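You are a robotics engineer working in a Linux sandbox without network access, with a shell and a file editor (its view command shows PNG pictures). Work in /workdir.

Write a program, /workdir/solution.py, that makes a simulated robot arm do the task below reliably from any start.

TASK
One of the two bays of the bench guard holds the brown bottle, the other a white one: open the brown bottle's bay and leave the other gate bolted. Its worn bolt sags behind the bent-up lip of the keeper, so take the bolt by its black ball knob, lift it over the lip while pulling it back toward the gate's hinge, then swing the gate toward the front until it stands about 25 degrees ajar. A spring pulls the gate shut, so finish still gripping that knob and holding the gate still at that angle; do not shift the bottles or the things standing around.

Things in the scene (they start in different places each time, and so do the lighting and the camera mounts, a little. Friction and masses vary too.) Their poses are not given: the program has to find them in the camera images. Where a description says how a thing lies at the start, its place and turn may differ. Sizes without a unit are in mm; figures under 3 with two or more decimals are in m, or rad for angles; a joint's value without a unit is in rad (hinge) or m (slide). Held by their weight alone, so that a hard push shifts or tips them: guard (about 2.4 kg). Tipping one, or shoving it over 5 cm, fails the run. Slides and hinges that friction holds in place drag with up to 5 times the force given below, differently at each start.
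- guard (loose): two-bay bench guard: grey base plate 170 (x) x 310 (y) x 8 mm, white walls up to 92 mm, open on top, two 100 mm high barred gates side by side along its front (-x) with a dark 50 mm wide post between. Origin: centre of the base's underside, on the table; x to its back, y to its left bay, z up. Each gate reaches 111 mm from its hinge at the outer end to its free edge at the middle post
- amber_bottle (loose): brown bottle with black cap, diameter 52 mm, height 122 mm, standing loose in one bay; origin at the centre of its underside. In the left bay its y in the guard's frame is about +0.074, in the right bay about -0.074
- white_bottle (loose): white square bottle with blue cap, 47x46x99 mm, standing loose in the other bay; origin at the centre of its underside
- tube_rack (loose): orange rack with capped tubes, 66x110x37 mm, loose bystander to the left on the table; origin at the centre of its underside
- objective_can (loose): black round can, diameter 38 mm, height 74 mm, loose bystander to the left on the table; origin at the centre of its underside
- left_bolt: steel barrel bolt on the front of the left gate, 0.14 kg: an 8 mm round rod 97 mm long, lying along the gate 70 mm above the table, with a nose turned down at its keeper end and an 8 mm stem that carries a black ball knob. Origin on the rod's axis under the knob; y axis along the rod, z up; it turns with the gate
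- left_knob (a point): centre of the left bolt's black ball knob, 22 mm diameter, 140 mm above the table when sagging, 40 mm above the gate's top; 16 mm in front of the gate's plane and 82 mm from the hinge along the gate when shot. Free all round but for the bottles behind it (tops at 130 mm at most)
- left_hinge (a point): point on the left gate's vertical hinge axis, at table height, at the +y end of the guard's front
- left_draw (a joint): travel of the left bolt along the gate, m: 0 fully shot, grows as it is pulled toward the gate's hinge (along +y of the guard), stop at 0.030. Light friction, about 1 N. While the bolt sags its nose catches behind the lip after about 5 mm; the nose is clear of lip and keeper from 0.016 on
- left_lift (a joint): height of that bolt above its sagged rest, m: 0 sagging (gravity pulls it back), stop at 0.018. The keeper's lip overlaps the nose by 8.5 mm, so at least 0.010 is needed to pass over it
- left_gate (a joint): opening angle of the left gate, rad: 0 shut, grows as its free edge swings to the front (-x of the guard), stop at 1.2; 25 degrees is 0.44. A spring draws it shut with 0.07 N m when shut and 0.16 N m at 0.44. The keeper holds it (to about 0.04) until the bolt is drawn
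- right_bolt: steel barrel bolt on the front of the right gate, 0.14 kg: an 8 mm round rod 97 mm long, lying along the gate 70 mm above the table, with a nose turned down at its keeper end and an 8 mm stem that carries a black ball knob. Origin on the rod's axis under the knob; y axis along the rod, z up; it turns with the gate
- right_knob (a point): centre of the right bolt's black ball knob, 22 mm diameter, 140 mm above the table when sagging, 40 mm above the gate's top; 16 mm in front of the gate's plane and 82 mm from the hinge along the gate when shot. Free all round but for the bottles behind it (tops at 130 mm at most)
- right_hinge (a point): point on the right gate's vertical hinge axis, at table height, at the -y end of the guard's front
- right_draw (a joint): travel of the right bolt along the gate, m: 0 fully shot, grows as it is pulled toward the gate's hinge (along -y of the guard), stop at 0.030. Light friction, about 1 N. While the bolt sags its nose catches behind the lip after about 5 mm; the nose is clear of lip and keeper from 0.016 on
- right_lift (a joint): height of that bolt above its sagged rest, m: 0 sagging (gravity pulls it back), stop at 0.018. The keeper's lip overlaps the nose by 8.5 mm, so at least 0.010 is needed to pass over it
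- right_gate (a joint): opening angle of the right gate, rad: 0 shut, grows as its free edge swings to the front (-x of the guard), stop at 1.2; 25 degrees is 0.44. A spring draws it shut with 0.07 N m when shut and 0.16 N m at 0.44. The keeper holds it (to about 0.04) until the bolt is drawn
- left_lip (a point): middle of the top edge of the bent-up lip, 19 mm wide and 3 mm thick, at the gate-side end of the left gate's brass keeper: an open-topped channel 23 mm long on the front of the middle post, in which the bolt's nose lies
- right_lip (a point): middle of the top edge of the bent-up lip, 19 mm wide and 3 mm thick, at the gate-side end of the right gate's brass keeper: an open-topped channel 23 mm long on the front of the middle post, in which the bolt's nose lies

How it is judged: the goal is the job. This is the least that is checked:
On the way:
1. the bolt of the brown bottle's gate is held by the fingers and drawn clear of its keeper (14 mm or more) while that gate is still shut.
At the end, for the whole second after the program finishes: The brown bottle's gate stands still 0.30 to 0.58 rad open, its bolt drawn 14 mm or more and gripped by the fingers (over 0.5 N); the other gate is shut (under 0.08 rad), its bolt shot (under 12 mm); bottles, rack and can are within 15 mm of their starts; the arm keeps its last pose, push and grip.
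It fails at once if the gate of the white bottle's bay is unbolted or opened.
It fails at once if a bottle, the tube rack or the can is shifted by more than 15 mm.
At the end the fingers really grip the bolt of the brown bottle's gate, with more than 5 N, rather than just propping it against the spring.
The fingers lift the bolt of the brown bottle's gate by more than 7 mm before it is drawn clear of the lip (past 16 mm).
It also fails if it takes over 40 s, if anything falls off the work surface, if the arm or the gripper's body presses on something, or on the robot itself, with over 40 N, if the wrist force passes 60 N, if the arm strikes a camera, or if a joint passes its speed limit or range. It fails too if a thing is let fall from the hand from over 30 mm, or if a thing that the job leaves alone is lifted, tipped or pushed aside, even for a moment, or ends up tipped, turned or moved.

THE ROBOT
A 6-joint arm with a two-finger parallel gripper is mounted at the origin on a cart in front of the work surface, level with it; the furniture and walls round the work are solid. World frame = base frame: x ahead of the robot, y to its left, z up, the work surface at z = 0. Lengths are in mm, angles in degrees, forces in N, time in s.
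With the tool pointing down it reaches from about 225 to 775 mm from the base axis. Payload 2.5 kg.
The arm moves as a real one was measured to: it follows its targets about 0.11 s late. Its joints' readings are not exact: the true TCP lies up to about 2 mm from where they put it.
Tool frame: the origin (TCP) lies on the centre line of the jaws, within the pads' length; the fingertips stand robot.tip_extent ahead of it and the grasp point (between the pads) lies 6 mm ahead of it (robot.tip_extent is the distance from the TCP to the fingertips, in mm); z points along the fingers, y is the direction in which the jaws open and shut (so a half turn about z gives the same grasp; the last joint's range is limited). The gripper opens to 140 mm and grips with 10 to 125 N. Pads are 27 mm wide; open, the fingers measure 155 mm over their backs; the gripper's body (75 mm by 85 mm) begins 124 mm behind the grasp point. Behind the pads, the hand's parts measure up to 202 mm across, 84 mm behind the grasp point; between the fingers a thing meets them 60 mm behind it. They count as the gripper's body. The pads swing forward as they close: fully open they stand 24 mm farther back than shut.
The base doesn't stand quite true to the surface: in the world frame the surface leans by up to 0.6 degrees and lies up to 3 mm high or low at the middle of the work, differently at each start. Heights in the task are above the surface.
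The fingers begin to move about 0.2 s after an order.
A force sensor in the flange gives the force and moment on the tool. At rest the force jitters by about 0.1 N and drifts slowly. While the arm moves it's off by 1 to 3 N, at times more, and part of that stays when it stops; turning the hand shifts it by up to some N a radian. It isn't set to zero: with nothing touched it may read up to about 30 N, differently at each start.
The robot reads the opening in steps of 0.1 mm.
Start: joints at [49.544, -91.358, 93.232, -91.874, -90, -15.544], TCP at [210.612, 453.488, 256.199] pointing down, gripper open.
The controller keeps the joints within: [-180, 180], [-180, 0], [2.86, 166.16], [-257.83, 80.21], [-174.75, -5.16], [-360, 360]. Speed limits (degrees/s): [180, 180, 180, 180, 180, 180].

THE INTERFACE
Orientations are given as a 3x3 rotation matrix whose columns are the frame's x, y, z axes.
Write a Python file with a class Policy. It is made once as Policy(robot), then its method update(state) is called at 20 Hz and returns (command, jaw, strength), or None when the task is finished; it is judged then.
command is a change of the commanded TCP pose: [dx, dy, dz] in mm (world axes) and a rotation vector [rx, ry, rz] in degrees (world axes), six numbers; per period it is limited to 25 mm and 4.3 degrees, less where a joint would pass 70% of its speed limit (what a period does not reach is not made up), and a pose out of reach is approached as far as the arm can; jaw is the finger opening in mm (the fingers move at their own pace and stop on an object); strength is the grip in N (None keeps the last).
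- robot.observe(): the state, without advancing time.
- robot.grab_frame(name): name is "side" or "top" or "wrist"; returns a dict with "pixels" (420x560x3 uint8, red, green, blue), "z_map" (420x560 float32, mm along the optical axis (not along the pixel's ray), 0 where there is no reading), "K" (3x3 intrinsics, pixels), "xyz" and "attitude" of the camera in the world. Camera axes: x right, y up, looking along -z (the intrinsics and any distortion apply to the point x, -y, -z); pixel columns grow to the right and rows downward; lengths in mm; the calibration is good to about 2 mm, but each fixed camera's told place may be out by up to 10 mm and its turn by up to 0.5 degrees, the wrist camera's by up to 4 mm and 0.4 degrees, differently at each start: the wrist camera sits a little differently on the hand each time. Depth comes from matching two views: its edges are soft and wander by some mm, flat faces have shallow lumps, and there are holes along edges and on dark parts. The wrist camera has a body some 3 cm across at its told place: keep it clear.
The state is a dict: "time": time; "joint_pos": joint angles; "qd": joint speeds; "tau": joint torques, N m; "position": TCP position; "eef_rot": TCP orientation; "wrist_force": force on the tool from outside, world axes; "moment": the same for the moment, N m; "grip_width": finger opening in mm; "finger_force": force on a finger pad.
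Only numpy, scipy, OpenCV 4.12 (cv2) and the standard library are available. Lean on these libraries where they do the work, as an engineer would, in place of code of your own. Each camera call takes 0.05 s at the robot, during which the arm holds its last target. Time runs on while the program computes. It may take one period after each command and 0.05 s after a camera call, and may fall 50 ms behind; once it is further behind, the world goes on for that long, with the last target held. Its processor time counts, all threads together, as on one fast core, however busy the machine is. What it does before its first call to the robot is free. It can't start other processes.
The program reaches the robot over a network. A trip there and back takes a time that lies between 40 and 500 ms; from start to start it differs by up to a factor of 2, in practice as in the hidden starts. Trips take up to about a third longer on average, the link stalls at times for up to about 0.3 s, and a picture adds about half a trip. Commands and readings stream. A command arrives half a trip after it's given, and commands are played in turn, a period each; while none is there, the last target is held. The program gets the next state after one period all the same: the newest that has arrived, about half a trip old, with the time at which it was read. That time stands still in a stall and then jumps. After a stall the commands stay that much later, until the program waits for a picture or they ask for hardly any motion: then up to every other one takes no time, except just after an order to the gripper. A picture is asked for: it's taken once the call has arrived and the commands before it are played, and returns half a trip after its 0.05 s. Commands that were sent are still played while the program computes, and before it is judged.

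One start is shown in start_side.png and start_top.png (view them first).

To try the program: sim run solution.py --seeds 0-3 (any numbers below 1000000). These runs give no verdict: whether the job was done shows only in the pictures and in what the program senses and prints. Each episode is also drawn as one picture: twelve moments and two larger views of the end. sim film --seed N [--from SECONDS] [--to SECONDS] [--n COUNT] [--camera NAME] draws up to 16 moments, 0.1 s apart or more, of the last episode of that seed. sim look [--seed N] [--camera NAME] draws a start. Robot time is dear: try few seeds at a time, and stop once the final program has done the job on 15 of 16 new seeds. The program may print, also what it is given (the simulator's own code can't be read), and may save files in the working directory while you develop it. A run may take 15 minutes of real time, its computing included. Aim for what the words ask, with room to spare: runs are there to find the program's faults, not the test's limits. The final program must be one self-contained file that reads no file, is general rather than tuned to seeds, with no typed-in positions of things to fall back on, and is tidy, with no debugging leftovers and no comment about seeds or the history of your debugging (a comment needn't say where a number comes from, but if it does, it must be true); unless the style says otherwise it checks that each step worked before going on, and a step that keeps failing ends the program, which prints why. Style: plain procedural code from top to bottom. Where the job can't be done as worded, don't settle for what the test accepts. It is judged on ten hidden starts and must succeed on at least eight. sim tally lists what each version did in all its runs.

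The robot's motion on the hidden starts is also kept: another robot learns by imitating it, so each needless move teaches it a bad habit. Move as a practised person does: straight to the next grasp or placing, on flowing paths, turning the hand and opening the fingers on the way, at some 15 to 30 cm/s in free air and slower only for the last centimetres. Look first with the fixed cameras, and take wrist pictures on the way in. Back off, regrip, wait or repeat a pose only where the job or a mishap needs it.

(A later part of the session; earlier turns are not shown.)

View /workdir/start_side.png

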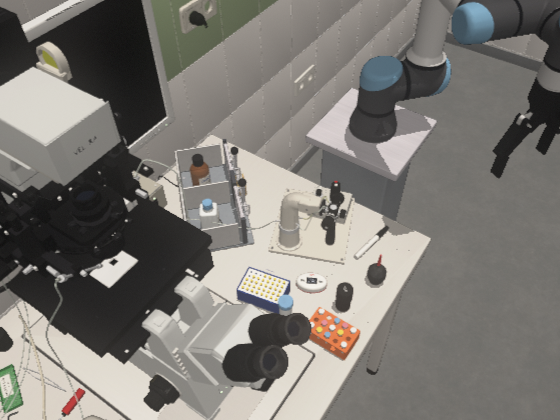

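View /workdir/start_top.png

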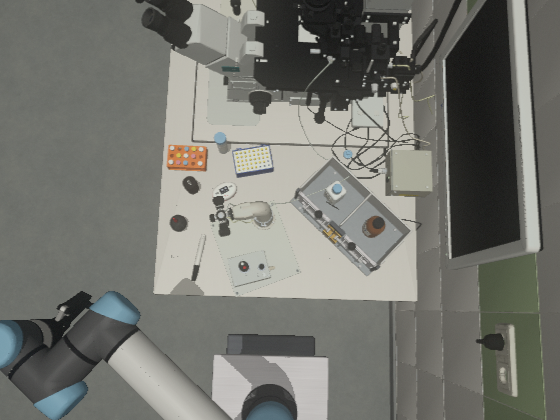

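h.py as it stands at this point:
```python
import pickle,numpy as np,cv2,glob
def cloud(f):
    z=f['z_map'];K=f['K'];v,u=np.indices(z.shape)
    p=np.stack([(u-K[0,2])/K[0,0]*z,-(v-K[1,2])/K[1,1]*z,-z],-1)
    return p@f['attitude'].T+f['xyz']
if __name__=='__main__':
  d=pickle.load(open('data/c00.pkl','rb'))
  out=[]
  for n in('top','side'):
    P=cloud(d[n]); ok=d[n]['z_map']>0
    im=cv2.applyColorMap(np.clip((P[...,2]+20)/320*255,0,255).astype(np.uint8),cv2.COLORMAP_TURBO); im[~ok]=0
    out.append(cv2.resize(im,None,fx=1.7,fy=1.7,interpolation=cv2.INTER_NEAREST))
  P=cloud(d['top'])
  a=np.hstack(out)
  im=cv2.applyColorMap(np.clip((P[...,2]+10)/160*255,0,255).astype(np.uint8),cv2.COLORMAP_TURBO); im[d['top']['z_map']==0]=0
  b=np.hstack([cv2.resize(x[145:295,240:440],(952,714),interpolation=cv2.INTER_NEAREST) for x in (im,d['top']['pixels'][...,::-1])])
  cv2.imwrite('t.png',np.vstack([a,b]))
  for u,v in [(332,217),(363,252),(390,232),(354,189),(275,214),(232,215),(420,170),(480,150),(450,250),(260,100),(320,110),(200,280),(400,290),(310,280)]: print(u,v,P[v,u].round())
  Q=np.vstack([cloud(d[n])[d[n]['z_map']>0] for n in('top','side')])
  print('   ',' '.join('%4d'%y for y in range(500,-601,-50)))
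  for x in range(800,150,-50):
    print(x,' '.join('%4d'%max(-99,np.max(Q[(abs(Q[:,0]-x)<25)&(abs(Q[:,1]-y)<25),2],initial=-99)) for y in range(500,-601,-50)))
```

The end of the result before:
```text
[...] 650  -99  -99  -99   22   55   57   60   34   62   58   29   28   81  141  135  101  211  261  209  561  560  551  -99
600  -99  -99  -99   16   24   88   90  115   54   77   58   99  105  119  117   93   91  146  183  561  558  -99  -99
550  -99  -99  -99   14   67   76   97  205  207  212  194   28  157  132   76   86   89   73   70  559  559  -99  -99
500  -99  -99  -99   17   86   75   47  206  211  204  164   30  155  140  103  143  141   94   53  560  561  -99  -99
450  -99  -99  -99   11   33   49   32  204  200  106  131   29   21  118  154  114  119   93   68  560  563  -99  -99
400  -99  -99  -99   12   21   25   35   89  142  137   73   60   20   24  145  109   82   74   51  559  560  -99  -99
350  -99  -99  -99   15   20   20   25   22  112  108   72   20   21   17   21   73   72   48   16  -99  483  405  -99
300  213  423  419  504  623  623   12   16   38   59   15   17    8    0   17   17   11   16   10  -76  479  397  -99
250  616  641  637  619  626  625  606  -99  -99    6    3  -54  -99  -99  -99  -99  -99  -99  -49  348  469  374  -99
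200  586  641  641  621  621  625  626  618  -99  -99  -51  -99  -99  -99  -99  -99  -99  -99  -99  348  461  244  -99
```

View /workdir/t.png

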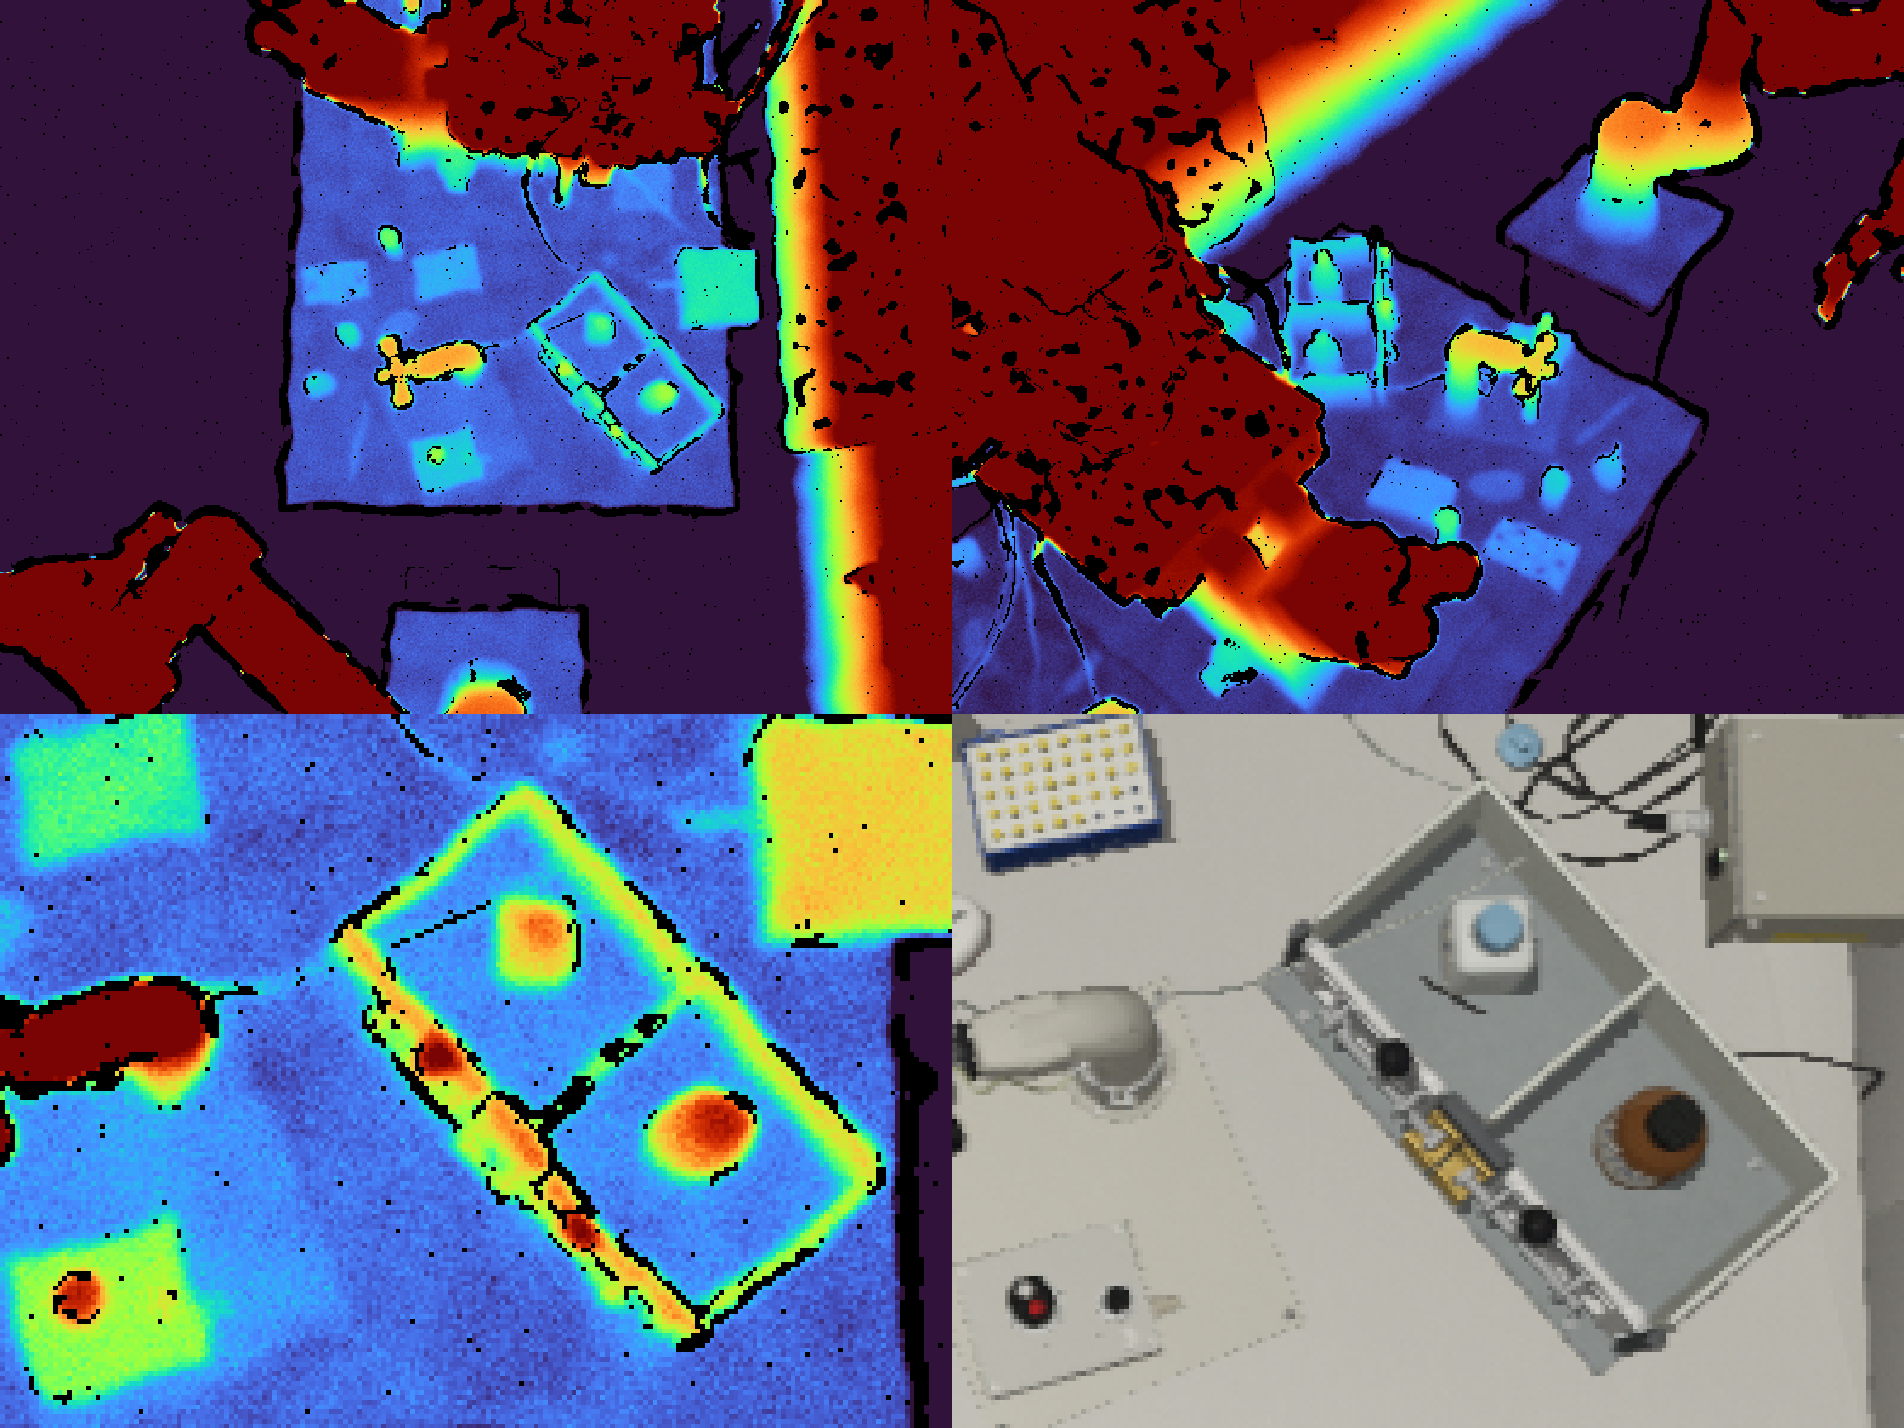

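```bash
cd /workdir; cat > p.py <<'E'
import pickle,numpy as np,cv2,glob
from h import cloud
np.set_printoptions(precision=2,suppress=True,linewidth=160)
def onplane(f,uv,z):
    K=f['K'];r=f['attitude']@np.array([(uv[0]-K[0,2])/K[0,0],-(uv[1]-K[1,2])/K[1,1],-1]);return f['xyz']+r*(z-f['xyz'][2])/r[2]
outs=[]
for fn in sorted(glob.glob('data/c*.pkl')):
    d=pickle.load(open(fn,'rb'));f=d['top'];P=cloud(f);ok=f['z_map']>0
    hsv=cv2.cvtColor(f['pixels'],cv2.COLOR_RGB2HSV)
    V=hsv[...,2]
    print(fn,'table',np.median(P[270:290,160:210,2]).round(1),np.median(P[270:290,300:340,2]).round(1), 'V',np.median(V[270:290,300:340]))
    dark=cv2.morphologyEx((V<55).astype(np.uint8),cv2.MORPH_OPEN,cv2.getStructuringElement(cv2.MORPH_ELLIPSE,(5,5)))
    n,l,s,c=cv2.connectedComponentsWithStats(dark)
    for i in range(1,n):
        p=onplane(f,c[i],140)
        if 300<p[0]<700 and -350<p[1]<0: print('   dark',s[i,2:],p,np.median(P[(l==i)&ok,2]).round(),ok[l==i].mean().round(2),np.median(V[l==i]))
    col=((hsv[...,1]>90)&(hsv[...,0]<35)&(V>40)).astype(np.uint8)
    n,l,s,c=cv2.connectedComponentsWithStats(col)
    for i in range(1,n):
        if s[i,4]>20 and (ok&(l==i)).any():
            p=np.median(P[(l==i)&ok],0)
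            if 300<p[0]<800 and p[1]>-400:print('   col',s[i,4],p,np.percentile(hsv[l==i],[10,50,90],axis=0).T.ravel())
    w=d['wrist'];st=d['state'];R=st['eef_rot']
    t=R.T@(w['xyz']-st['position']);A=R.T@w['attitude']
    print('   cam',t,A[:,2]*100,A[:,0]*100,w['K'][[0,0,1],[0,2,2]])
    outs.append(np.hstack([w['pixels'][235:315,80:140,::-1],w['pixels'][235:315,385:445,::-1]]))
im=np.vstack([np.hstack(outs[:4]),np.hstack(outs[4:8])])
cv2.imwrite('w.png',cv2.resize(np.clip(im*2.,0,255).astype(np.uint8),None,fx=4,fy=4,interpolation=cv2.INTER_NEAREST))
E
python p.py
```

View /workdir/w.png

```text
data/c00.pkl table 10.9 10.7 V 188.0
   dark [ 7  7 39] [ 523.61 -118.42  140.  ] 147.0 1.0 28.0
   dark [ 12  12 108] [ 487.56 -272.03  140.  ] 132.0 0.94 33.0
   dark [ 7  8 42] [ 430.72 -196.01  140.  ] 138.0 0.88 27.5
   col 837 [682.87 248.29  43.09] [ 11.   13.   13.  129.6 180.  189.  112.  194.  198. ]
   col 32 [ 610.88 -374.56   46.83] [ 24.   25.   25.9 102.1 109.5 160.9  93.2  98.  109. ]
   col 184 [ 481.87 -261.83  102.85] [ 12.3  13.   14.  124.3 170.  179.   71.   90.   99.7]
   col 143 [ 477.7  -155.27   73.3 ] [ 20.   21.   22.  103.  135.  145.  105.  140.  187.8]
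   cam [  85.3     8.33 -199.25] [ 25.1    0.03 -96.8 ] [  0.05 100.     0.05] [436.03 277.33 210.86]
data/c01.pkl table 6.1 1.7 V 195.0
   dark [ 11  12 102] [ 481.24 -266.79  140.  ] 125.0 0.63 32.0
   col 810 [704.41 246.81  36.25] [ 11.   13.   14.  132.8 182.  192.  120.  197.  202. ]
   col 197 [ 472.6  -258.49   90.35] [ 13.   13.   14.  124.2 169.  181.   57.6  90.  108. ]
   col 133 [ 474.12 -150.55   67.1 ] [ 19.   20.   24.  113.  142.  154.   99.2 131.  189.8]
   cam [  85.3     8.34 -199.25] [ 25.1    0.03 -96.8 ] [  0.05 100.     0.05] [436.03 277.33 210.86]
data/c02.pkl table -4.0 0.8 V 198.0
   dark [ 5  5 17] [ 470.37 -118.08  140.  ] 139.0 0.71 32.0
   dark [11 11 99] [ 455.59 -290.37  140.  ] 127.0 0.91 34.0
   col 804 [703.95 240.38  31.97] [ 11.  13.  13. 139. 179. 189. 105. 195. 199.]
   col 186 [ 449.04 -284.89   97.91] [ 12.   13.   14.  118.  166.5 182.   65.   86.  101. ]
   col 138 [ 436.97 -168.14   60.06] [ 19.   20.   21.  104.  137.  147.   79.  140.  189.3]
   cam [  85.29    8.34 -199.24] [ 25.1    0.03 -96.8 ] [  0.05 100.     0.04] [436.03 277.33 210.86]
data/c03.pkl table 0.9 -3.6 V 190.0
   dark [ 13  12 107] [ 504.5  -280.32  140.  ] 115.0 0.93 33.0
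   dark [ 7  8 42] [ 509.58 -114.18  140.  ] 129.0 0.95 26.0
   dark [ 8  8 52] [ 439.72 -208.9   140.  ] 127.0 0.98 26.0
   col 868 [709.29 252.16  27.73] [ 11.   13.   14.  124.5 185.  194.  124.  196.  200. ]
   col 39 [ 604.35 -368.7    27.49] [ 23.   24.   24.   96.  118.  130.4  81.6  90.  106. ]
   col 192 [ 499.53 -274.59   84.44] [ 12.   13.   14.  126.5 163.5 183.   63.1  85.  100. ]
   col 142 [ 474.81 -163.15   62.96] [ 17.   18.   19.  113.1 148.  161.   77.   94.  159.3]
   cam [  85.29    8.34 -199.24] [ 25.1    0.03 -96.8 ] [  0.05 100.     0.05] [436.03 277.33 210.86]
data/c04.pkl table -6.4 -6.8 V 205.0
   dark [ 7  8 42] [ 514.26 -107.09  140.  ] 123.0 0.98 32.0
   dark [11 11 94] [ 476.98 -268.21  140.  ] 116.0 0.89 39.0
   dark [ 7  7 37] [ 422.38 -186.59  140.  ] 129.0 0.97 32.0
   col 802 [708.11 255.57  18.89] [ 12.   17.   17.  139.1 170.  186.  147.1 197.  198. ]
   col 26 [ 600.69 -372.44   27.4 ] [ 24.  25.  26.  97. 110. 117.  83.  85. 108.]
   col 194 [ 472.92 -265.86   84.85] [ 13.   13.   14.  119.  162.  174.7  65.  100.  116. ]
   col 138 [ 467.79 -147.76   57.69] [ 20.   24.   28.3 110.  128.  157.   78.  136.5 197. ]
   cam [  85.29    8.34 -199.25] [ 25.1    0.03 -96.8 ] [  0.05 100.     0.05] [436.03 277.33 210.86]
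data/c05.pkl table -5.2 -9.5 V 207.0
   dark [10 11 88] [ 573.82 -179.01  140.  ] 114.0 0.92 39.5
   dark [ 5  5 17] [ 415.02 -210.11  140.  ] 125.0 0.88 32.0
   col 764 [725.07 250.13  24.8 ] [ 12.   16.   17.  140.3 171.  189.  139.  196.  198. ]
   col 207 [ 566.02 -174.81   78.  ] [ 12.   13.   13.  122.2 162.  182.   56.   90.  113. ]
   col 23 [ 606.1  -374.49   31.21] [ 23.   24.   24.  101.4 145.  153.6  71.2  81.  104. ]
   col 137 [ 464.35 -165.56   55.15] [ 19.   23.   31.  107.6 129.  157.4  71.  128.  191. ]
   cam [  85.3     8.34 -199.22] [ 25.1    0.03 -96.8 ] [  0.05 100.     0.05] [436.03 277.33 210.86]
data/c06.pkl table 10.3 8.1 V 182.0
   col 765 [699.35 243.82  37.89] [ 10.  15.  16. 125. 146. 157. 140. 178. 179.]
   col 81 [ 587.3  -176.17  106.17] [ 10.  11.  12.  94.  98. 101.  98. 101. 111.]
   col 22 [ 474.93 -154.32   73.47] [ 20.   22.5  24.9  97.7 108.  113.9 116.2 149.5 171.8]
   col 23 [ 461.09 -167.72   76.23] [ 20.   23.   26.8  96.2 108.  112.8 119.8 156.  179. ]
   cam [  85.3     8.32 -199.23] [ 25.1    0.04 -96.8 ] [  0.05 100.     0.05] [436.03 277.33 210.86]
data/c07.pkl table -1.2 -5.5 V 187.0
   dark [ 8  8 50] [ 489.9  -126.33  140.  ] 130.0 0.36 27.0
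   dark [ 13  11 106] [ 463.15 -287.05  140.  ] 118.0 0.83 30.0
   dark [ 8  7 44] [ 404.59 -207.86  140.  ] 129.0 0.8 25.5
   col 837 [699.26 246.28  35.4 ] [ 12.  14.  15. 137. 179. 192.  91. 182. 183.]
   col 23 [ 618.94 -376.38   17.49] [ 24.   25.   26.  111.8 155.  172.8  65.2  70.   77. ]
   col 183 [ 461.09 -280.22   88.21] [ 12.   13.   14.  133.4 174.  191.8  51.   78.   94. ]
   col 136 [ 453.7  -169.19   62.58] [ 21.   24.5  29.  111.5 128.  152.   62.  120.5 174.5]
   cam [  85.28    8.33 -199.24] [ 25.1    0.03 -96.8 ] [  0.05 100.     0.05] [436.03 277.33 210.86]
```

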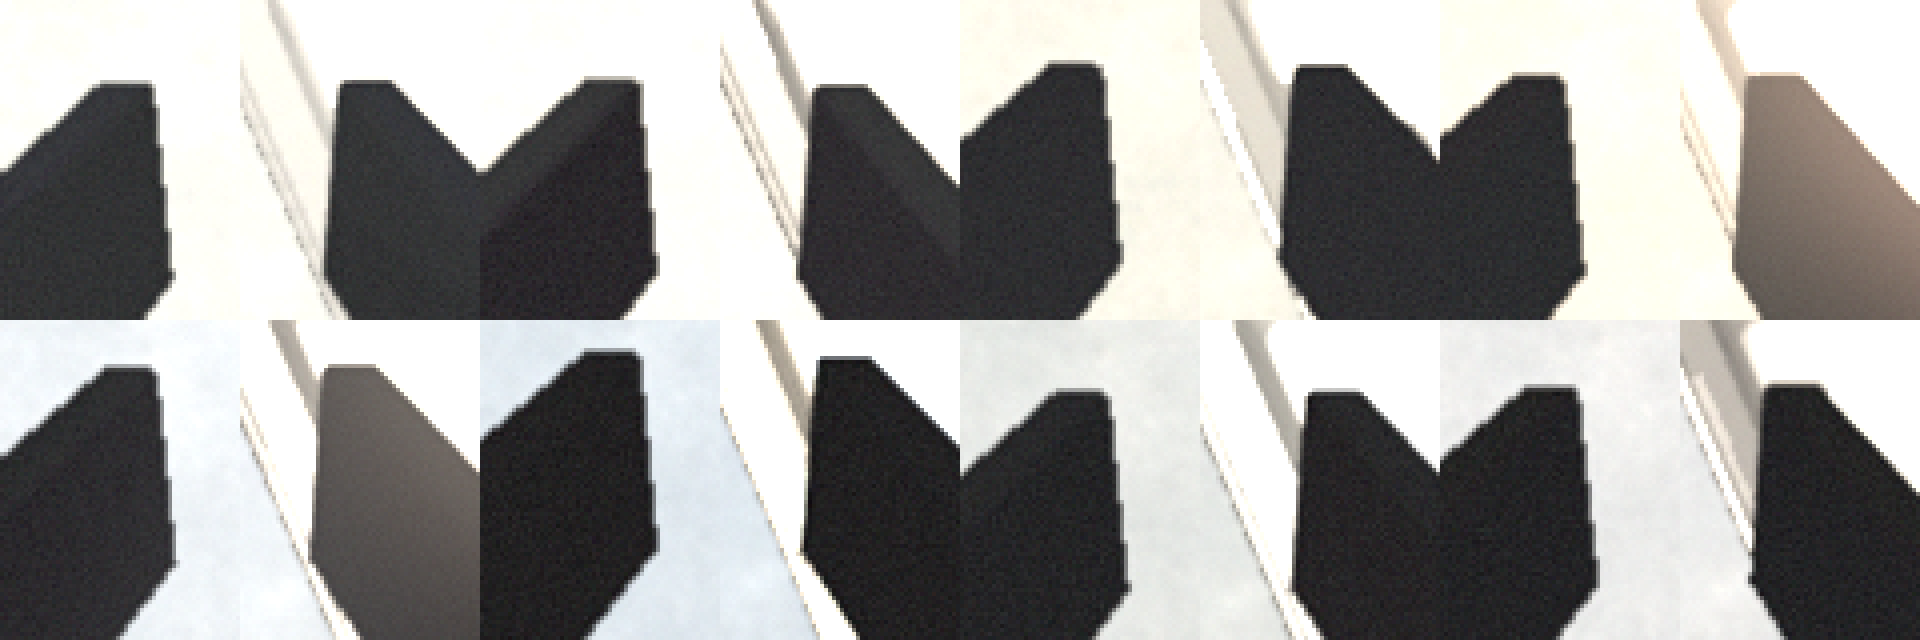

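```bash
cd /workdir; cat > top.py <<'E'
import itertools
import cv2
import numpy as np
from scipy import ndimage
from scipy.spatial.transform import Rotation

UP = np.array([0.0, 0.0, 1.0])
KNOB_HEIGHT = 140.0
KNOB_RADIUS = 11.0
KNOB_SPACING = 120.0
GUARD_DEPTH = 160.0
GUARD_HALF_WIDTH = 150.0

class StepFailed(Exception):
    pass

def unit(v):
    return v / np.linalg.norm(v, axis=-1, keepdims=True)

def pixel_rays(frame, u, v):
    """World directions through pixels, scaled to unit length along the optical axis."""
    K = frame["K"]
    x, y = (u - K[0, 2]) / K[0, 0], (v - K[1, 2]) / K[1, 1]
    return np.stack([x, -y, -np.ones_like(x)], -1) @ frame["attitude"].T

def project(frame, points):
    """Pixel (column, row) of world points."""
    p = ((points - frame["xyz"]) @ frame["attitude"] * [1, -1, -1]) @ frame["K"].T
    return p[..., :2] / p[..., 2:]

def sample(image, pixels):
    return ndimage.map_coordinates(image, [pixels[..., 1], pixels[..., 0]], order=1, mode="nearest")

def guard_axes(left, right):
    """Columns: toward the guard's back, toward its left bay, up."""
    along = unit((left - right) * [1, 1, 0])
    return np.column_stack([np.cross(along, UP), along, UP])

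def survey(frame):
    depth = frame["z_map"]
    v, u = np.indices(depth.shape, dtype=float)
    rays = pixel_rays(frame, u, v)
    cloud = frame["xyz"] + rays * depth[..., None]
    table = np.median(cloud[(depth > 0) & (np.abs(cloud[..., 2]) < 25), 2])
    cloud[..., 2] -= table
    height = np.where(depth > 0, cloud[..., 2], 0.0)
    peak = ndimage.maximum_filter(height, 5)

    # Knob candidates: dark spots of the right size at the right height.
    sigma = frame["K"][0, 0] * KNOB_RADIUS / (frame["xyz"][2] - KNOB_HEIGHT) / np.sqrt(2)
    shade = np.log(frame["pixels"].max(axis=2).astype(np.float32) + 10)
    spot = ndimage.gaussian_laplace(shade, sigma) * sigma ** 2
    is_spot = (spot == ndimage.maximum_filter(spot, 7)) & (spot > 0.1) & (np.abs(peak - KNOB_HEIGHT) < 45)
    spots = frame["xyz"] + rays[is_spot] * (KNOB_HEIGHT + table - frame["xyz"][2]) / rays[is_spot][:, 2:]
    strength = spot[is_spot]

    s = np.linspace(0.15, 1, 12)
    walls = np.array([(GUARD_DEPTH, GUARD_HALF_WIDTH * k * t, -50) for k in (-1, 1) for t in s]
                     + [(GUARD_DEPTH * t, GUARD_HALF_WIDTH * k, -50) for k in (-1, 0, 1) for t in s])
    res=[]
    for i, j in itertools.permutations(range(len(spots)), 2):
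        if abs(np.linalg.norm(spots[i] - spots[j]) - KNOB_SPACING) > 10:
            continue
        outline = (spots[i] + spots[j]) / 2 + walls @ guard_axes(spots[i], spots[j]).T
        support = np.mean(np.abs(sample(peak, project(frame, outline)) - 85) < 35)
        res.append((support*min(strength[i],strength[j]),support,strength[i],strength[j],np.linalg.norm(spots[i] - spots[j]),i,j))
    res.sort(reverse=True)
    print(len(spots));print(np.array(res[:4]))
    i,j=res[0][-2:]
    left,right=spots[i],spots[j]
    A=guard_axes(left,right)
    local=(cloud-(left+right)/2*[1,1,0])@A
    red=[]
    rgb=frame['pixels'].astype(float)
    for side in (1,-1):
        m=(depth>0)&(np.hypot(local[...,0]-85,local[...,1]-side*74)<45)&(height>55)
        red.append(np.mean((rgb[m,0]-rgb[m,2])/(rgb[m,0]+rgb[m,2]+1)));print('  ',m.sum(),local[m].mean(0))
    print(left,right,np.degrees(np.arctan2(A[1,0],A[0,0])),red)
    return left,right,local,height
if __name__=='__main__':
    import pickle,glob,time
    np.set_printoptions(precision=2,suppress=True,linewidth=160)
    ims=[]
    for fn in sorted(glob.glob('data/c*.pkl')):
        f=pickle.load(open(fn,'rb'))['top'];t=time.time()
        l,r,loc,h=survey(f);print(time.time()-t)
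        A=guard_axes(l,r);y,x=np.meshgrid(np.arange(200,-200,-1.),np.arange(200,-150,-1.))
        px=project(f,(l+r)/2+np.stack([x,y,x*0-48],-1)@A.T).astype(np.float32)
        im=cv2.remap(f['pixels'][...,::-1].copy(),px,None,cv2.INTER_CUBIC)
        cv2.rectangle(im,(50,40),(350,200),(0,0,255),1);ims.append(im)
    cv2.imwrite('t.png',np.vstack([np.hstack(ims[:4]),np.hstack(ims[4:8])]))
E
python top.py
```

View /workdir/t.png

```text
31
[[  0.83   0.9    0.92   0.94 118.    18.    27.  ]
 [  0.26   0.52   0.51   0.54 117.08  19.    13.  ]
 [  0.2    0.4    0.8    0.49 111.91  26.    15.  ]
 [  0.18   0.35   0.52   0.51 120.06  11.     6.  ]]
   234 [97.92 80.15 78.9 ]
   300 [ 92.46 -63.23  97.28]
[ 521.48 -117.04  151.36] [ 430.62 -192.34  151.36] -50.35281343248476 [np.float64(-0.048437155958102746), np.float64(0.28419620712453225)]
0.4529149532318115
34
[[  0.63   0.77   0.83   0.82 120.33  19.    28.  ]
 [  0.22   0.42   0.53   0.53 124.8   14.    10.  ]
 [  0.21   0.4    0.53   0.53 118.4   23.    14.  ]
 [  0.19   0.35   0.87   0.55 125.66  27.    15.  ]]
   244 [95.28 80.3  81.58]
   237 [ 86.03 -67.04  91.27]
[ 517.05 -112.22  145.8 ] [ 426.89 -191.92  145.8 ] -48.52363834888901 [np.float64(-0.037310136458255344), np.float64(0.3305623774529371)]
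0.19162487983703613
32
[[  0.73   0.98   0.74   0.76 117.58  22.    28.  ]
 [  0.25   0.5    0.5    0.56 113.09  21.    13.  ]
 [  0.24   0.47   0.51   0.52 117.7   15.    11.  ]
 [  0.21   0.42   0.51   0.5  112.37  23.    14.  ]]
   226 [90.93 69.87 80.8 ]
   307 [ 96.87 -80.82  98.  ]
[ 472.61 -120.52  142.87] [ 395.54 -209.32  142.87] -40.955694594689426 [np.float64(-0.053285560132074354), np.float64(0.28739735275982287)]
0.07664012908935547
34
[[  0.63   0.72   0.88   0.89 118.5   18.    28.  ]
 [  0.26   0.5    0.52   0.54 122.23  20.    13.  ]
 [  0.26   0.47   0.55   0.55 123.83  27.    14.  ]
 [  0.26   0.45   0.57   0.57 112.53  16.    12.  ]]
   248 [94.15 73.54 80.27]
   278 [ 90.8  -78.09  94.79]
[ 510.75 -114.61  138.39] [ 441.14 -210.51  138.39] -35.97459238374387 [np.float64(-0.01698607897345609), np.float64(0.31515808059423356)]
0.07497501373291016
34
[[  0.8    0.93   0.88   0.85 120.13  19.    28.  ]
 [  0.24   0.45   0.52   0.57 126.74  17.    12.  ]
 [  0.23   0.43   0.56   0.54 117.66  14.    10.  ]
 [  0.2    0.38   0.91   0.52 110.08  27.    17.  ]]
   222 [93.06 68.46 78.48]
   266 [100.41 -72.67  99.97]
[ 514.17 -107.3   134.29] [ 422.9  -185.41  134.29] -49.44174040550225 [np.float64(-0.046594267478798655), np.float64(0.3087674826666964)]
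0.0779881477355957
33
[[  0.63   0.77   0.83   0.83 116.9   21.    28.  ]
 [  0.22   0.42   0.54   0.54 123.91  17.    12.  ]
 [  0.22   0.38   0.56   0.58 111.73  22.    14.  ]
 [  0.18   0.33   0.54   0.55 115.71  13.    10.  ]]
   269 [84.48 71.71 95.47]
   254 [ 88.2  -62.65  78.24]
[ 505.51 -125.31  133.42] [ 421.04 -206.12  133.42] -46.267055137872624 [np.float64(0.33286570164678225), np.float64(-0.03586080453387395)]
0.07326698303222656
34
[[  0.45   0.92   0.5    0.49 118.21  21.    27.  ]
 [  0.14   0.5    0.28   0.29 129.61  22.    13.  ]
 [  0.13   0.47   0.29   0.29 112.74  15.    11.  ]
 [  0.13   0.45   0.28   0.29 120.56  26.    15.  ]]
   285 [97.23 75.16 97.59]
   255 [ 98.27 -77.17  82.96]
[ 511.39 -121.69  149.84] [ 428.87 -206.32  149.84] -44.27635580518113 [np.float64(0.11866637978514678), np.float64(-0.044271003739433774)]
0.07425165176391602
37
[[  0.62   0.77   0.81   0.83 117.62  25.    30.  ]
 [  0.23   0.47   0.5    0.52 119.45  26.    15.  ]
 [  0.23   0.45   0.52   0.56 122.39  16.    12.  ]
 [  0.23   0.43   0.53   0.53 121.52  19.    13.  ]]
   245 [89.11 83.59 80.03]
   275 [ 96.86 -68.7   93.42]
[ 490.92 -127.18  141.22] [ 404.5  -206.97  141.22] -47.282342223585886 [np.float64(-0.0549796756530782), np.float64(0.32782216493725647)]
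0.07723832130432129
```

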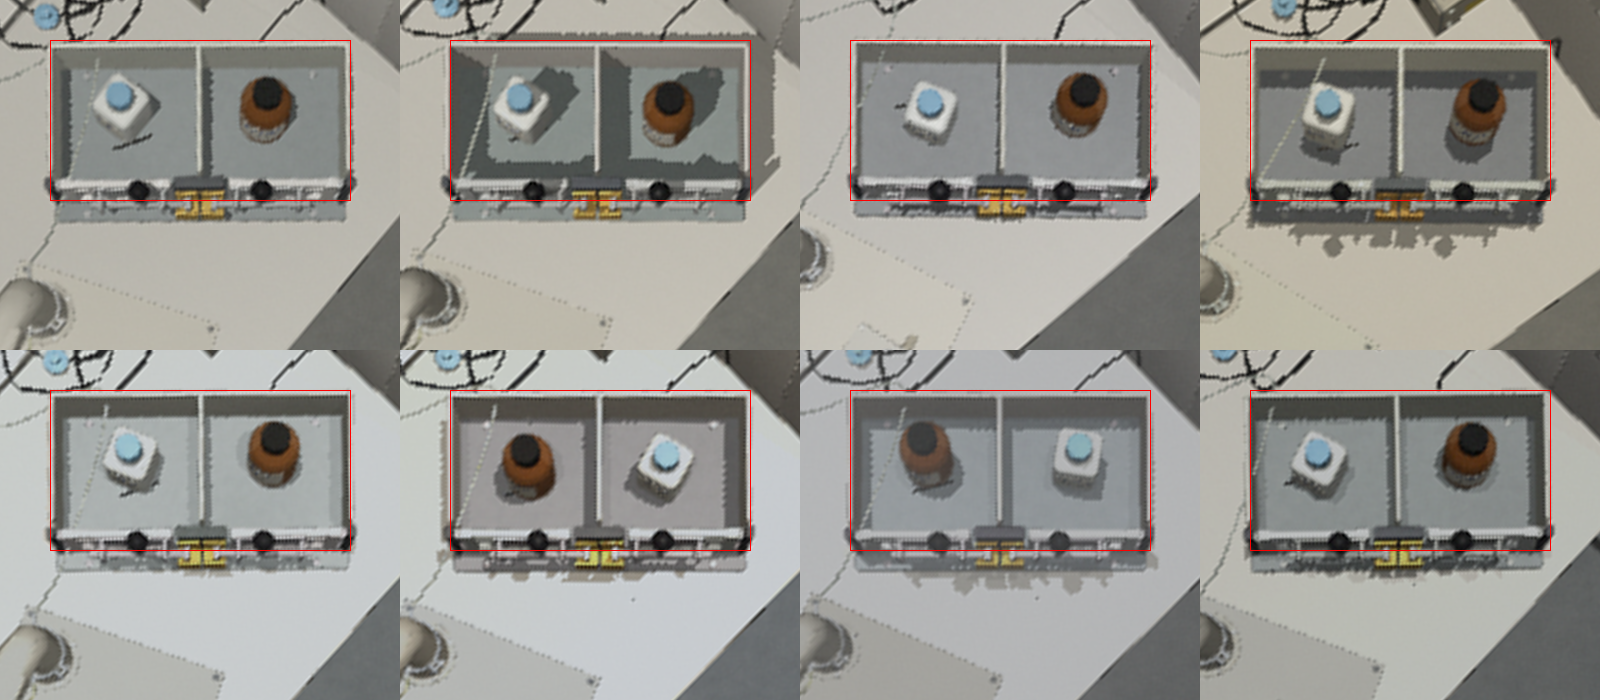

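```bash
cd /workdir; mkdir -p wd; sed -n '1,/^if __name__/p' top.py | sed '$d' | sed 's/GUARD_DEPTH = 160/GUARD_DEPTH = 155/; s/WIDTH = 150/WIDTH = 147/; s/return left,right,local,height/return left,right,red/' > dev1.py; cat >> dev1.py <<'E'
import pickle,os
from scipy.interpolate import BPoly
def run(robot):
    st=robot.observe()
    top=robot.grab_frame('top')
    l,r,red=survey(top)
    knob=(l if red[0]>red[1] else r).copy(); knob[2]=140
    A=guard_axes(l,r)
    R=np.column_stack([A[:,0],-A[:,1],-UP])
    p0=st['position'];p3=knob+90*UP
    c=np.array([p0,p0+(p3-p0)*[.4,.4,0]+30*UP,p3+(p0-p3)*[.1,.1,0]+90*UP,p3])
    pts=BPoly(c[:,None],[0,1])(np.linspace(0,1,200))
    s=np.r_[0,np.cumsum(np.linalg.norm(np.diff(pts,axis=0),axis=1))]
    n=int((s[-1]/280+.6)/.05);t=(np.arange(n)+.5)*.05
    v=np.clip(np.minimum(t,n*.05-t)/.6,0,1);v=v*v*(3-2*v);f=np.r_[0,np.cumsum(v)]/v.sum()
    path=np.column_stack([np.interp(f*s[-1],s,pts[:,k]) for k in range(3)])
    rv=Rotation.from_matrix(R@st['eef_rot'].T).as_rotvec(degrees=True)
    log=[]
    for k in range(n):
        st=yield np.r_[path[k+1]-path[k],rv*(f[k+1]-f[k])],50,40
        log.append(st)
    w=[robot.grab_frame('wrist')];ss=[robot.observe()]
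    for k in range(12):
        st=yield np.zeros(6),50,40
        log.append(st)
    w.append(robot.grab_frame('wrist'));ss.append(robot.observe())
    print(p3,[x['position'] for x in ss],[x['time'] for x in ss],[x['xyz'] for x in w],st['joint_pos'],st['grip_width'])
    pickle.dump(dict(top=top,w=w,ss=ss,l=l,r=r,knob=knob,R=R,p3=p3,log=log),open('wd/w%02d.pkl'%len(os.listdir('wd')),'wb'))
class Policy:
    def __init__(s,robot): s.g=run(robot);s.first=True
    def update(s,st):
        try:
            if s.first: s.first=False;return next(s.g)
            return s.g.send(st)
        except StopIteration: return None
E
sim run dev1.py --seeds 3-6 | grep -vE '^ +\[ ?\['; python - <<'E'
import pickle,glob,cv2,numpy as np
ims=[pickle.load(open(f,'rb'))['w'][0] for f in sorted(glob.glob('/workdir/wd/*'))]
im=[cv2.resize(f['pixels'][...,::-1],None,fx=1.7,fy=1.7) for f in ims]
cv2.imwrite('/workdir/w.png',np.vstack([np.hstack(im[:2]),np.hstack(im[2:4])]))
E
```

View /workdir/w.png

```text
seed 3: ran (5.63 s, 0.11 s of it while the program computed)
  peaks (forces smoothed over 0.04 s; joint_speed as a share of its limit): {'wrist_N': 1.02, 'joint_speed': 0.29}
  printed:
    32
       22.          28.        ]
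     [  0.22839933   0.45         0.50755406   0.52475986 117.69719189
       15.          11.        ]
     [  0.22683835   0.45         0.50408523   0.56299784 113.08989707
       21.          13.        ]
     [  0.19959449   0.4          0.5133773    0.49898624 112.36935543
       23.          14.        ]]
       226 [90.93216125 69.87032395 80.80433147]
       307 [ 96.86750412 -80.82235822  98.00492888]
    [ 472.60739796 -120.52394687  142.86601082] [ 395.53713662 -209.32172738  142.86601082] -40.955694594689426 [np.float64(-0.053285560132074354), np.float64(0.28739735275982287)]
    [ 395.53713662 -209.32172738  230.        ] [array([ 395.42881109, -209.0798589 ,  230.22486866]), array([ 395.54093117, -209.31698016,  229.98513198])] [3.5, 4.2917] [array([ 454.47896861, -270.23213712,  430.33059019]), array([ 454.50942391, -271.52585489,  429.24228994])] [-45.31018999 -98.59045209 103.62193826 -95.02894644 -90.00296066
      -4.35562516] 50.0
seed 4: ran (5.85 s, 0.12 s of it while the program computed)
  peaks (forces smoothed over 0.04 s; joint_speed as a share of its limit): {'wrist_N': 1.77, 'joint_speed': 0.27}
  printed:
    34
       19.          28.        ]
     [  0.24631386   0.48333333   0.5490805    0.50961489 123.20450585
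       18.          13.        ]
     [  0.22680736   0.43333333   0.52340159   0.56724031 126.73923408
       17.          12.        ]
     [  0.21402815   0.4          0.55761638   0.53507037 117.65735096
       14.          10.        ]]
       222 [93.05822225 68.4551978  78.48096925]
       266 [100.41369137 -72.67444542  99.96713019]
    [ 514.16821815 -107.30277779  134.29354694] [ 422.90080115 -185.4131534   134.29354694] -49.44174040550225 [np.float64(-0.046594267478798655), np.float64(0.3087674826666964)]
    [ 422.90080115 -185.4131534   230.        ] [array([ 422.80207404, -185.22874238,  230.13362986]), array([ 422.91707811, -185.39066219,  230.0025993 ])] [3.6083, 4.4667] [array([ 472.03489813, -254.38171181,  430.35065663]), array([ 472.03782945, -255.62059707,  429.25261596])] [-40.54272277 -96.54155501 101.86387457 -95.32321756 -90.00433576
       8.90101394] 50.0
seed 5: ran (5.6 s, 0.09 s of it while the program computed)
  peaks (forces smoothed over 0.04 s; joint_speed as a share of its limit): {'wrist_N': 1.01, 'joint_speed': 0.23}
  printed:
    33
       21.          28.        ]
     [  0.22579448   0.4          0.56448621   0.57972682 111.73353115
       22.          14.        ]
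     [  0.22418031   0.41666667   0.53803274   0.53983037 123.91458966
       17.          12.        ]
     [  0.18144459   0.33333333   0.54433376   0.54988942 115.71495675
       13.          10.        ]]
       269 [84.47909301 71.70975527 95.46575704]
       254 [ 88.1957747  -62.64523718  78.23526311]
    [ 505.50800441 -125.30574812  133.41658953] [ 421.04096192 -206.11717957  133.41658953] -46.267055137872624 [np.float64(0.33286570164678225), np.float64(-0.03586080453387395)]
    [ 505.50800441 -125.30574812  230.        ] [array([ 505.35697699, -125.16224978,  230.11849189]), array([ 505.51434372, -125.31342023,  230.01433946])] [3.4417, 4.2583] [array([ 558.33025951, -191.55375176,  430.29427431]), array([ 558.46766404, -192.71460584,  429.22207164])] [-28.83169462 -88.21464479  93.91511648 -95.69793196 -90.00021046
      17.44037692] 50.0
seed 6: ran (5.8 s, 0.14 s of it while the program computed)
  peaks (forces smoothed over 0.04 s; joint_speed as a share of its limit): {'wrist_N': 2.66, 'joint_speed': 0.23}
  printed:
    34
      1.18209384e+02 2.10000000e+01 2.70000000e+01]
     [1.36179122e-01 4.83333333e-01 2.81749908e-01 2.92814009e-01
      1.29613469e+02 2.20000000e+01 1.30000000e+01]
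     [1.27720827e-01 4.50000000e-01 2.83824060e-01 2.88154326e-01
      1.20561670e+02 2.60000000e+01 1.50000000e+01]
     [1.24866875e-01 4.33333333e-01 2.88154326e-01 2.92394117e-01
      1.12737464e+02 1.50000000e+01 1.10000000e+01]]
       285 [97.2289697  75.15912435 97.58614822]
       255 [ 98.2655026  -77.17328712  82.95942666]
    [ 511.38950476 -121.68804989  149.84064974] [ 428.8651836  -206.32370949  149.84064974] -44.27635580518113 [np.float64(0.11866637978514678), np.float64(-0.044271003739433774)]
    [ 511.38950476 -121.68804989  230.        ] [array([ 511.21499835, -121.51935466,  230.10627108]), array([ 511.37112054, -121.66595085,  229.99136277])] [3.625, 4.4583] [array([ 566.46635549, -186.03662641,  430.29155502]), array([ 566.62790988, -187.19576288,  429.22497843])] [-28.15377095 -87.54428417  93.21587879 -95.67318018 -89.99677271
      16.11959461] 50.0
seed 3 drawn, picture: /workdir/pics/film_12_3.png
seed 4 drawn, picture: /workdir/pics/film_12_4.png
seed 5 drawn, picture: /workdir/pics/film_12_5.png
seed 6 drawn, picture: /workdir/pics/film_12_6.png
4 run
```

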